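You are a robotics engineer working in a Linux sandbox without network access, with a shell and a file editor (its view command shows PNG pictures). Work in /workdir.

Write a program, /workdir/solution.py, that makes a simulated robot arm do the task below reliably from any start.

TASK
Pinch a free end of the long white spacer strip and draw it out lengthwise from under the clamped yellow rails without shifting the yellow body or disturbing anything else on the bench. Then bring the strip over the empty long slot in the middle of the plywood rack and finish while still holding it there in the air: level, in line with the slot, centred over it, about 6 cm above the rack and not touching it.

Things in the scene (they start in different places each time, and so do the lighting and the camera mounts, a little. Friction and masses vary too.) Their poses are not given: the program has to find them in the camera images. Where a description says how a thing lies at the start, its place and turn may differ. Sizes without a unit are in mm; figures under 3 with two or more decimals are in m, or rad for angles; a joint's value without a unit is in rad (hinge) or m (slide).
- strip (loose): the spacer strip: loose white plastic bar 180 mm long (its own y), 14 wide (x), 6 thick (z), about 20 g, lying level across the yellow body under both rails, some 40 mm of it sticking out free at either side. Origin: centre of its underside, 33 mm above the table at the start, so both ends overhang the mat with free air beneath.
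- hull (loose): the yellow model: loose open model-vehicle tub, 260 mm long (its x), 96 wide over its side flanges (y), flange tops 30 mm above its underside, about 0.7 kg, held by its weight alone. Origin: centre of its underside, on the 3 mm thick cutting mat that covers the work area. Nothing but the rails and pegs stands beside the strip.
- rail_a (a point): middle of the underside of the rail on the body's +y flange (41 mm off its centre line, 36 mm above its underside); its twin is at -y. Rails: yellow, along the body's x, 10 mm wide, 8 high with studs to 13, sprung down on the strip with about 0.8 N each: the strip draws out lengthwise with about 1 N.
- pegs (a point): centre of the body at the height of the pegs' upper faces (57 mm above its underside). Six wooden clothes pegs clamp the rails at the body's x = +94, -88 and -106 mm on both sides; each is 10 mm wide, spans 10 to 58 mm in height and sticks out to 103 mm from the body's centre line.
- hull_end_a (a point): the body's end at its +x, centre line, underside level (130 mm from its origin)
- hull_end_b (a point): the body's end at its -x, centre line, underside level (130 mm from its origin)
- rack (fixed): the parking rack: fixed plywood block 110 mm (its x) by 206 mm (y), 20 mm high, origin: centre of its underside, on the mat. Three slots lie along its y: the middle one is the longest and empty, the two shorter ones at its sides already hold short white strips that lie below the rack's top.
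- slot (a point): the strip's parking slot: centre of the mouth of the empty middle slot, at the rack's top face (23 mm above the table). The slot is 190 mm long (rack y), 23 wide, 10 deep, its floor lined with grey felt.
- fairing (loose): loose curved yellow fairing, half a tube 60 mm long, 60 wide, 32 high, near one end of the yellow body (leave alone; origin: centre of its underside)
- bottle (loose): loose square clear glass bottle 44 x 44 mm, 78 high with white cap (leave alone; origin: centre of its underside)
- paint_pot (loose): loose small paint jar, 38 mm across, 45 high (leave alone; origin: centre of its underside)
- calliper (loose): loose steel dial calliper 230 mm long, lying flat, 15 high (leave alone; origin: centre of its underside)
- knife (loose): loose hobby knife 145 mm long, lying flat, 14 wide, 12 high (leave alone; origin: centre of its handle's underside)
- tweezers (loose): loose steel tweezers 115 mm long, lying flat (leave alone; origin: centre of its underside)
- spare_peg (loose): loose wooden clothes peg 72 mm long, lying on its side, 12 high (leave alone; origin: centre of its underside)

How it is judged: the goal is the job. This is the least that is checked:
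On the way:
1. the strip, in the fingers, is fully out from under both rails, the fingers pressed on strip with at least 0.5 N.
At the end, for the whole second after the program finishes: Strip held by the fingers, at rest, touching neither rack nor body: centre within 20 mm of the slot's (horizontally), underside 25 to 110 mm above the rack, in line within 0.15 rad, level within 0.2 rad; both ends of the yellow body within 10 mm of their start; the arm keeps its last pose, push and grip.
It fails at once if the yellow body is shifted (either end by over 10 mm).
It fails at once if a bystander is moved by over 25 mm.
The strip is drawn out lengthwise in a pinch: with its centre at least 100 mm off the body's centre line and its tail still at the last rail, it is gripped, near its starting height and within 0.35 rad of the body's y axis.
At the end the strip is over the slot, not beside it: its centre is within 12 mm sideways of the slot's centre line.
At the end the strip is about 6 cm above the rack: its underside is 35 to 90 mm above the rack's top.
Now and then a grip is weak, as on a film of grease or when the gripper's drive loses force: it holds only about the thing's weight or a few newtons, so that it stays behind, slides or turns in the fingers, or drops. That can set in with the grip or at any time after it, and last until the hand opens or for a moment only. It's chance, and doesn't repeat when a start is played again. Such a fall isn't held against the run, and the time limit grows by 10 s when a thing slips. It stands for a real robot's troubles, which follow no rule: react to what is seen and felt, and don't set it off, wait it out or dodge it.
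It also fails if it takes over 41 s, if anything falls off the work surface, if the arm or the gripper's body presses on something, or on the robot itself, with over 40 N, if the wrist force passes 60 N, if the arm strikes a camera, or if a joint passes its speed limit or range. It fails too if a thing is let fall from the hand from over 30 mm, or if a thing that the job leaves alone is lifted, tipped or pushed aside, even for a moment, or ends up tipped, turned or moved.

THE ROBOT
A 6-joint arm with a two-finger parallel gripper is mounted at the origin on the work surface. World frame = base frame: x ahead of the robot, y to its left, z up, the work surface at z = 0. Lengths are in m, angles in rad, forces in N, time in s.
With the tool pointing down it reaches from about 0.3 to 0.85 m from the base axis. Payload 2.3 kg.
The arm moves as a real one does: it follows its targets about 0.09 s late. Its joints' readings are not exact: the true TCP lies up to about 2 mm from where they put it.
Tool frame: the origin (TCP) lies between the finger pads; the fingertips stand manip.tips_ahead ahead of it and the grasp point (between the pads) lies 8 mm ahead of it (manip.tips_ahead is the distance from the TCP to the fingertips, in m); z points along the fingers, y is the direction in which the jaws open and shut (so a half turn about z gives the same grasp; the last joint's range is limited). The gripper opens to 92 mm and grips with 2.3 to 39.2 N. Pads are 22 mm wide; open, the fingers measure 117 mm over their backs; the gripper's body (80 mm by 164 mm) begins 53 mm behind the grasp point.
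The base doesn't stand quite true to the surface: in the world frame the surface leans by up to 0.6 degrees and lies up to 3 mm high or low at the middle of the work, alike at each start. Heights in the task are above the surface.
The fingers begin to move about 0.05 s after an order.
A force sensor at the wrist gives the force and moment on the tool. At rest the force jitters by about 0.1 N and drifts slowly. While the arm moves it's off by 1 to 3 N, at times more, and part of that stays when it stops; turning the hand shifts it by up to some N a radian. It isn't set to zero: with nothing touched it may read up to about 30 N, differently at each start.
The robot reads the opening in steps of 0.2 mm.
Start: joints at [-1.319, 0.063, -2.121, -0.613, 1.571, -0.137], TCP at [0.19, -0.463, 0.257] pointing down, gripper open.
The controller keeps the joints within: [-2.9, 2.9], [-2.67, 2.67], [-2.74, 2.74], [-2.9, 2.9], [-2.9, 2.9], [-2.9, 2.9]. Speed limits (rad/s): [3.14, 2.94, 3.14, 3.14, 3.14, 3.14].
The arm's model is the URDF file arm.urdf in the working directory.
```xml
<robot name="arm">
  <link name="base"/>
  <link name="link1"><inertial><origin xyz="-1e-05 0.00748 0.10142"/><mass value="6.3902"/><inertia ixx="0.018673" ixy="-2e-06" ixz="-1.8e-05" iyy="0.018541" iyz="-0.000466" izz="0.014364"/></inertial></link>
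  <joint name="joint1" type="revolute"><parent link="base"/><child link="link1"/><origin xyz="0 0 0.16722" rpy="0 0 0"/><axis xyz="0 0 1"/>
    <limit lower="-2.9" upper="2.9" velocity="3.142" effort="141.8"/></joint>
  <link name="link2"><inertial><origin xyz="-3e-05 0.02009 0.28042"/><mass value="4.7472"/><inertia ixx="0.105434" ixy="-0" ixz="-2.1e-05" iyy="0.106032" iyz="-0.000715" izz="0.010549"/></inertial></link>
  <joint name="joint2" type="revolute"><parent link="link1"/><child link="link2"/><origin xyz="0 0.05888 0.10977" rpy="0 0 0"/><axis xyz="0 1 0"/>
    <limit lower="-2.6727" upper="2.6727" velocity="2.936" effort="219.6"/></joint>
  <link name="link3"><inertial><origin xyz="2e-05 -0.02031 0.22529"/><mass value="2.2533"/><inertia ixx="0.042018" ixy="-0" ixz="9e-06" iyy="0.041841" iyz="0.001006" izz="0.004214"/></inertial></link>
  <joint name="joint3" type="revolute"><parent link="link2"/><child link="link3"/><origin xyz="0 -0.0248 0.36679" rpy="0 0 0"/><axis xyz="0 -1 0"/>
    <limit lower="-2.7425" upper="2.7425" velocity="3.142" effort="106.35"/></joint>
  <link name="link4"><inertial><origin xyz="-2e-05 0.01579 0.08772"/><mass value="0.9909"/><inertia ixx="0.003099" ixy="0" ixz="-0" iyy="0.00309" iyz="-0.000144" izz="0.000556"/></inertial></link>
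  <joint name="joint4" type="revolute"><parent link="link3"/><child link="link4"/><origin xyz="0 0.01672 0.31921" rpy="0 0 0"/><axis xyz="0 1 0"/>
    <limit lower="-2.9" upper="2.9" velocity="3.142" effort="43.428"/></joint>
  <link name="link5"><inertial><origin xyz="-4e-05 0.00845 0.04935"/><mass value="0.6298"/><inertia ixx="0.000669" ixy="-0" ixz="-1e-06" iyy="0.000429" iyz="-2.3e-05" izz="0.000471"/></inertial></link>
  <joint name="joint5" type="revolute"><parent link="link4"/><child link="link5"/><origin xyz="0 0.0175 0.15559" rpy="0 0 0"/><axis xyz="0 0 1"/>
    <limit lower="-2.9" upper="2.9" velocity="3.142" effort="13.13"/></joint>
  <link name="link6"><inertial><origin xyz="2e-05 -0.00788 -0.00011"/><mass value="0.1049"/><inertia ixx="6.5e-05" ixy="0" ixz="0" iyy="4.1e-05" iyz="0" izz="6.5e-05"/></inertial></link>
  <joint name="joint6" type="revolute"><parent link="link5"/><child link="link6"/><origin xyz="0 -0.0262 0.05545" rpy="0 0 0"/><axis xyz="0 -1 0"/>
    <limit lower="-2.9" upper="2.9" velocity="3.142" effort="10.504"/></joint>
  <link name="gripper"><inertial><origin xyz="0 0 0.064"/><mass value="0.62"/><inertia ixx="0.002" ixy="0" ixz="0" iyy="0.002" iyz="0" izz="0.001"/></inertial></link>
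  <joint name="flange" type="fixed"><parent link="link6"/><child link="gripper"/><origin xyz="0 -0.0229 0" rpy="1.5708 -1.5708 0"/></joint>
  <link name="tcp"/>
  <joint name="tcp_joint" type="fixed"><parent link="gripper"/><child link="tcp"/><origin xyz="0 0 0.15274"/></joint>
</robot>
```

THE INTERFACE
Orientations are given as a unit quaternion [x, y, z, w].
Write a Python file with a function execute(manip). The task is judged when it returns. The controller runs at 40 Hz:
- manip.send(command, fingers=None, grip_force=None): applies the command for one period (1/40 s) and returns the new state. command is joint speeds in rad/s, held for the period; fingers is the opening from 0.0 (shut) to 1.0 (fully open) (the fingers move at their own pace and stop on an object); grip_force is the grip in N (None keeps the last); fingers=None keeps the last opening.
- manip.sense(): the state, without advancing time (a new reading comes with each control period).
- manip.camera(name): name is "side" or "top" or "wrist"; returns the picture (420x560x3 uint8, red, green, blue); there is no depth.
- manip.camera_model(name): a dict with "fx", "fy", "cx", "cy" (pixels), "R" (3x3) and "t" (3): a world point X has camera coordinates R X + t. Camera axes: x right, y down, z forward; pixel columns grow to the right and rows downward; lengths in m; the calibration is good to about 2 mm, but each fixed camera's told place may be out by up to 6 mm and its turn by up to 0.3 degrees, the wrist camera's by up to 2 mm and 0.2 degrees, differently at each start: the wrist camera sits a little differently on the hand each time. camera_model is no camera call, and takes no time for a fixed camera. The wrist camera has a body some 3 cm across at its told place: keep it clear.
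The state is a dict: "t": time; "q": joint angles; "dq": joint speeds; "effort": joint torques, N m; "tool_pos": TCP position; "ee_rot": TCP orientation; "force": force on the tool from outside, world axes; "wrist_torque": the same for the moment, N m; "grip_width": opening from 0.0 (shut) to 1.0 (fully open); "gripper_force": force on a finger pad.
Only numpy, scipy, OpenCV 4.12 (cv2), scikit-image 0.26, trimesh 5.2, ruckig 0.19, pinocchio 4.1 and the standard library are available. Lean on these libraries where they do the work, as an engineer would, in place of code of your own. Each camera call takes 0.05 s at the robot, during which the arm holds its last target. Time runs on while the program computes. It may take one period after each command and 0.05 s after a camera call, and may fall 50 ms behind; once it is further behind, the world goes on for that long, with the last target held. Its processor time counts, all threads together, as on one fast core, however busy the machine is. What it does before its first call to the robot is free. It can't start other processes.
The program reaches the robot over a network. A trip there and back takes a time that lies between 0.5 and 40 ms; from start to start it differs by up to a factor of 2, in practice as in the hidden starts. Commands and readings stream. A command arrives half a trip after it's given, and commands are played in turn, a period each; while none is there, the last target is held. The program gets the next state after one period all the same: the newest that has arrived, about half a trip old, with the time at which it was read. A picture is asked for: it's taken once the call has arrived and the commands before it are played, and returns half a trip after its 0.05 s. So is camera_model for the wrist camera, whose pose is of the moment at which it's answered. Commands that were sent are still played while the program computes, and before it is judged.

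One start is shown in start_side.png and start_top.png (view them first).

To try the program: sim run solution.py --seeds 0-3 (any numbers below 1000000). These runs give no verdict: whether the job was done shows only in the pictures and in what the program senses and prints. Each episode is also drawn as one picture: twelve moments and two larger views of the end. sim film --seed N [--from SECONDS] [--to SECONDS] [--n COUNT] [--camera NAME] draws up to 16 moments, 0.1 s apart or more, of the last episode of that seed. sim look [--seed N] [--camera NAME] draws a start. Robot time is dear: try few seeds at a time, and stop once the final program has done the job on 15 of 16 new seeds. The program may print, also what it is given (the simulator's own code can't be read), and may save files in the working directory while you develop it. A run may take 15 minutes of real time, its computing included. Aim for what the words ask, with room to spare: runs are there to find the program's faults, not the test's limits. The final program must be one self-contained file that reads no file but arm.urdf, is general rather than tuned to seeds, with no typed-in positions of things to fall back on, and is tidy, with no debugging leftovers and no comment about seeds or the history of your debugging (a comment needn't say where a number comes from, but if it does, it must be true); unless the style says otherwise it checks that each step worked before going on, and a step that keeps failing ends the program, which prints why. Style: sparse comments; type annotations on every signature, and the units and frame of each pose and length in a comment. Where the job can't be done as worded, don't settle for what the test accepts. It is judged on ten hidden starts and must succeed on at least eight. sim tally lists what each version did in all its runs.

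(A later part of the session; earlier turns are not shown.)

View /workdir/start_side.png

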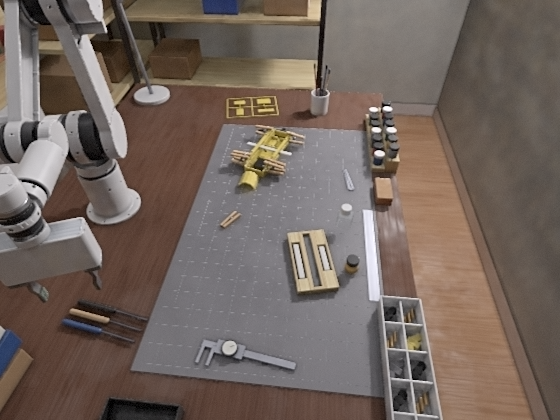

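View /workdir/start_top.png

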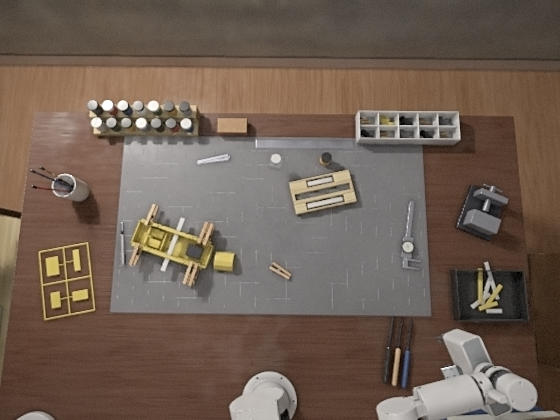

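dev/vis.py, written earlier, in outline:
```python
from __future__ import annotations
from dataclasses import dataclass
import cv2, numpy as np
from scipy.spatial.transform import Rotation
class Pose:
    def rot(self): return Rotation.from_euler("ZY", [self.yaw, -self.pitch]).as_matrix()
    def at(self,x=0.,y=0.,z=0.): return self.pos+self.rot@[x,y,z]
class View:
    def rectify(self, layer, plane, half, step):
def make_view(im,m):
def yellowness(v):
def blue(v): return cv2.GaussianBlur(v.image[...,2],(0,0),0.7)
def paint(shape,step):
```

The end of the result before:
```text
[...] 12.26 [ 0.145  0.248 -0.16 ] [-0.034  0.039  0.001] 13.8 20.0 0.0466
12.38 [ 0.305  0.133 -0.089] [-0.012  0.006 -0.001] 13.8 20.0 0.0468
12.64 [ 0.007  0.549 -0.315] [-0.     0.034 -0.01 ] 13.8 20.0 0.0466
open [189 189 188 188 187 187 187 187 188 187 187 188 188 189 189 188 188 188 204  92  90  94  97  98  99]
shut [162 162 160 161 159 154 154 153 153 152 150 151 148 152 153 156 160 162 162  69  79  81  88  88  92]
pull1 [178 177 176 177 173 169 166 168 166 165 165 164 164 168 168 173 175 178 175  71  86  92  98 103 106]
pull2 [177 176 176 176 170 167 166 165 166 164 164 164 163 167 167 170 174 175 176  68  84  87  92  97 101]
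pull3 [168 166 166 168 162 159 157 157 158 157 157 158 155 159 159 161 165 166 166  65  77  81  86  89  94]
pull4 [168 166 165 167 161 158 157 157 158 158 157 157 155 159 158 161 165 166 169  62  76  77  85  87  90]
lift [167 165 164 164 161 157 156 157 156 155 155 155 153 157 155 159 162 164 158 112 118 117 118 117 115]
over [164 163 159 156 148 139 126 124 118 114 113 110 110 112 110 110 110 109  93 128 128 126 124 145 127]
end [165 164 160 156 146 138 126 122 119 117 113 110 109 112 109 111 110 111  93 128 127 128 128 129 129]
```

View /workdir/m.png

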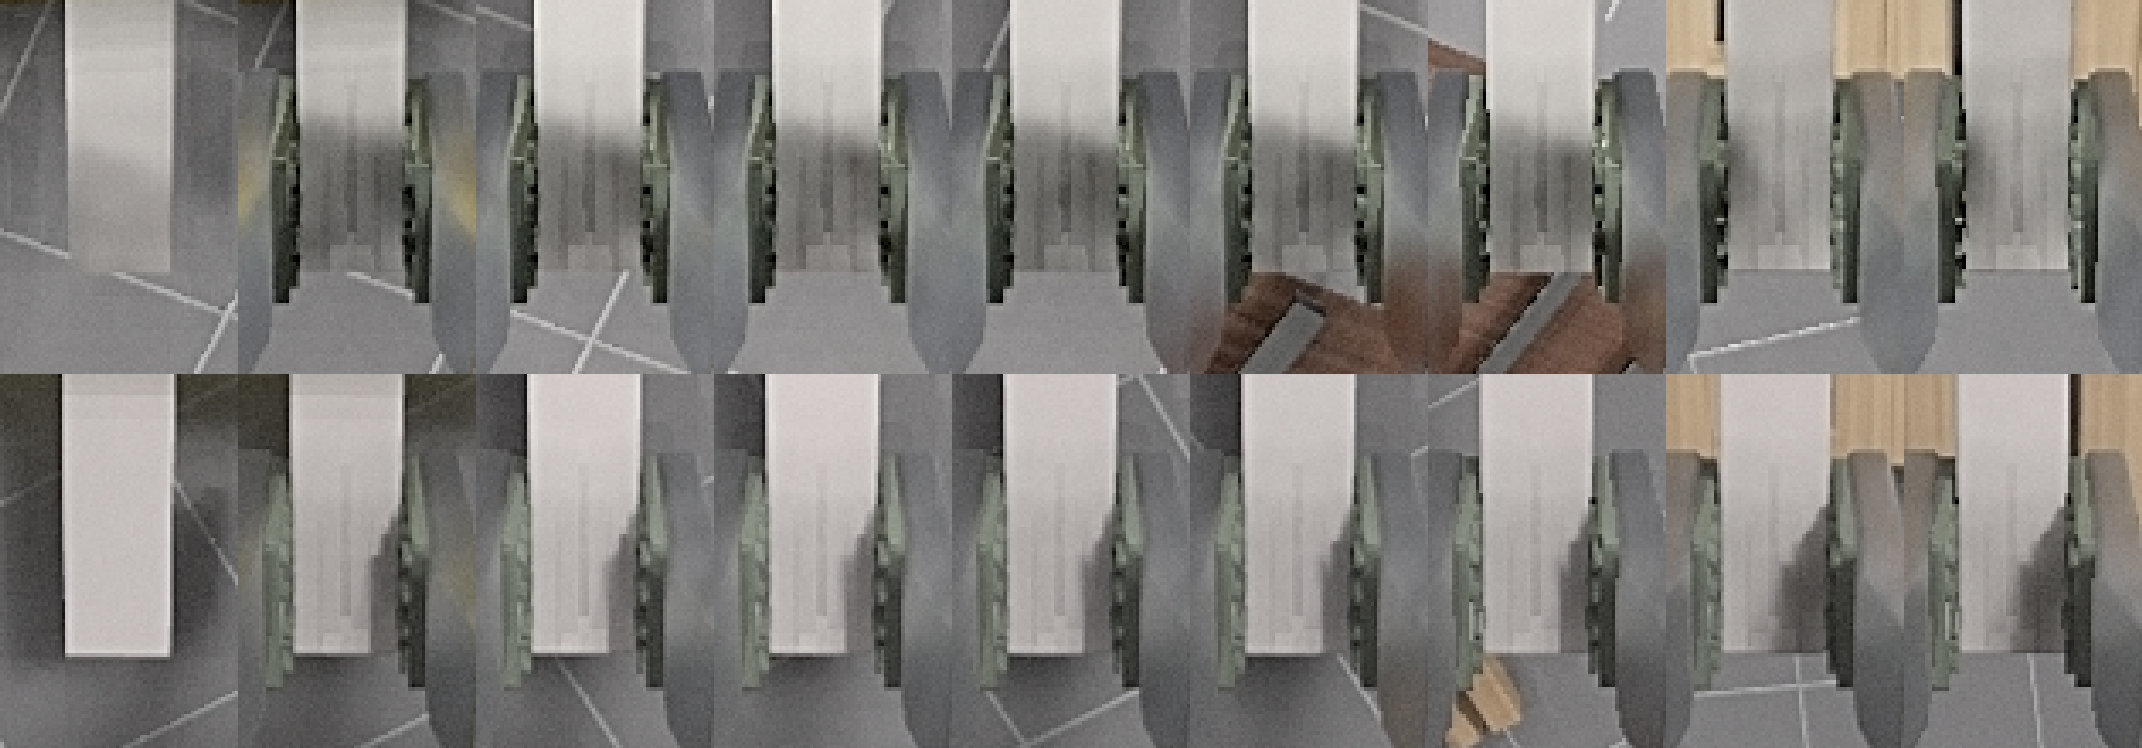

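```bash
cd /workdir; cat > dev/t_clut.py <<'E'
import sys; sys.path.insert(0,'dev')
from vis import *
import pickle,glob,time
m=pickle.load(open(sorted(glob.glob('data/probe*'))[0],'rb'))['top'][1]
outs=[]
def clutter(v,plane):
    im=cv2.medianBlur(v.image,3)+10
    chroma=im/im.sum(2,keepdims=True)
    mat=np.median(v.rectify(chroma,plane,(.2,.35),.01),axis=(0,1))
    grey=v.image.mean(2).astype(np.uint8)
    shade=np.log((cv2.medianBlur(grey,3)+10.)/(cv2.medianBlur(grey,31)+10.))
    return ((abs(chroma-mat).max(2)>.025)|(abs(shade)>.12)).astype(np.float32)
def jars(v,plane):
    out=[]
    for z,r,sign in((.048,.017,-1),(.081,.015,1)):
        pl=Pose(np.r_[plane.pos[:2],z],0.); step=.003
        g=v.rectify(np.log(v.image.mean(2)+10),pl,(.42,.66),step)
        k=np.hypot(*np.mgrid[-9:10,-9:10])*step
        core=cv2.erode(sign*g,(k<r*.65).astype(np.uint8))
        ring=cv2.dilate(sign*g,((k>r*1.4)&(k<r*1.4+step*1.2)).astype(np.uint8))
        c=core-ring
        n,_,st,cen=cv2.connectedComponentsWithStats((c>.04).astype(np.uint8))
        for (x,y) in cen[1:]: out.append((pl.at((x-g.shape[1]//2)*step,(y-g.shape[0]//2)*step),sign,c[int(y+.5),int(x+.5)]))
    return out
for s in range(10,58):
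    im=cv2.imread(f'data/looks/top_{s}.png'); v=make_view(im[...,::-1],m); t0=time.time()
    pl=Pose(np.array([.53,0,0]),0.)
    c=clutter(v,pl); J=jars(v,pl)
    im[c>0]=im[c>0]*.6+np.array([0,0,100])
    for p,sg,val in J:
        u=v.proj@np.r_[p,1]; cv2.circle(im,(int(u[0]/u[2]),int(u[1]/u[2])),9,(0,255,0) if sg>0 else (255,255,0),1)
    outs.append(im[110:330,110:450])
print(time.time()-t0)
cv2.imwrite('m.png',np.vstack([np.hstack(outs[i:i+6]) for i in range(0,48,6)]))
E
python3 dev/t_clut.py
```

View /workdir/m.png

```text
0.12289190292358398
```

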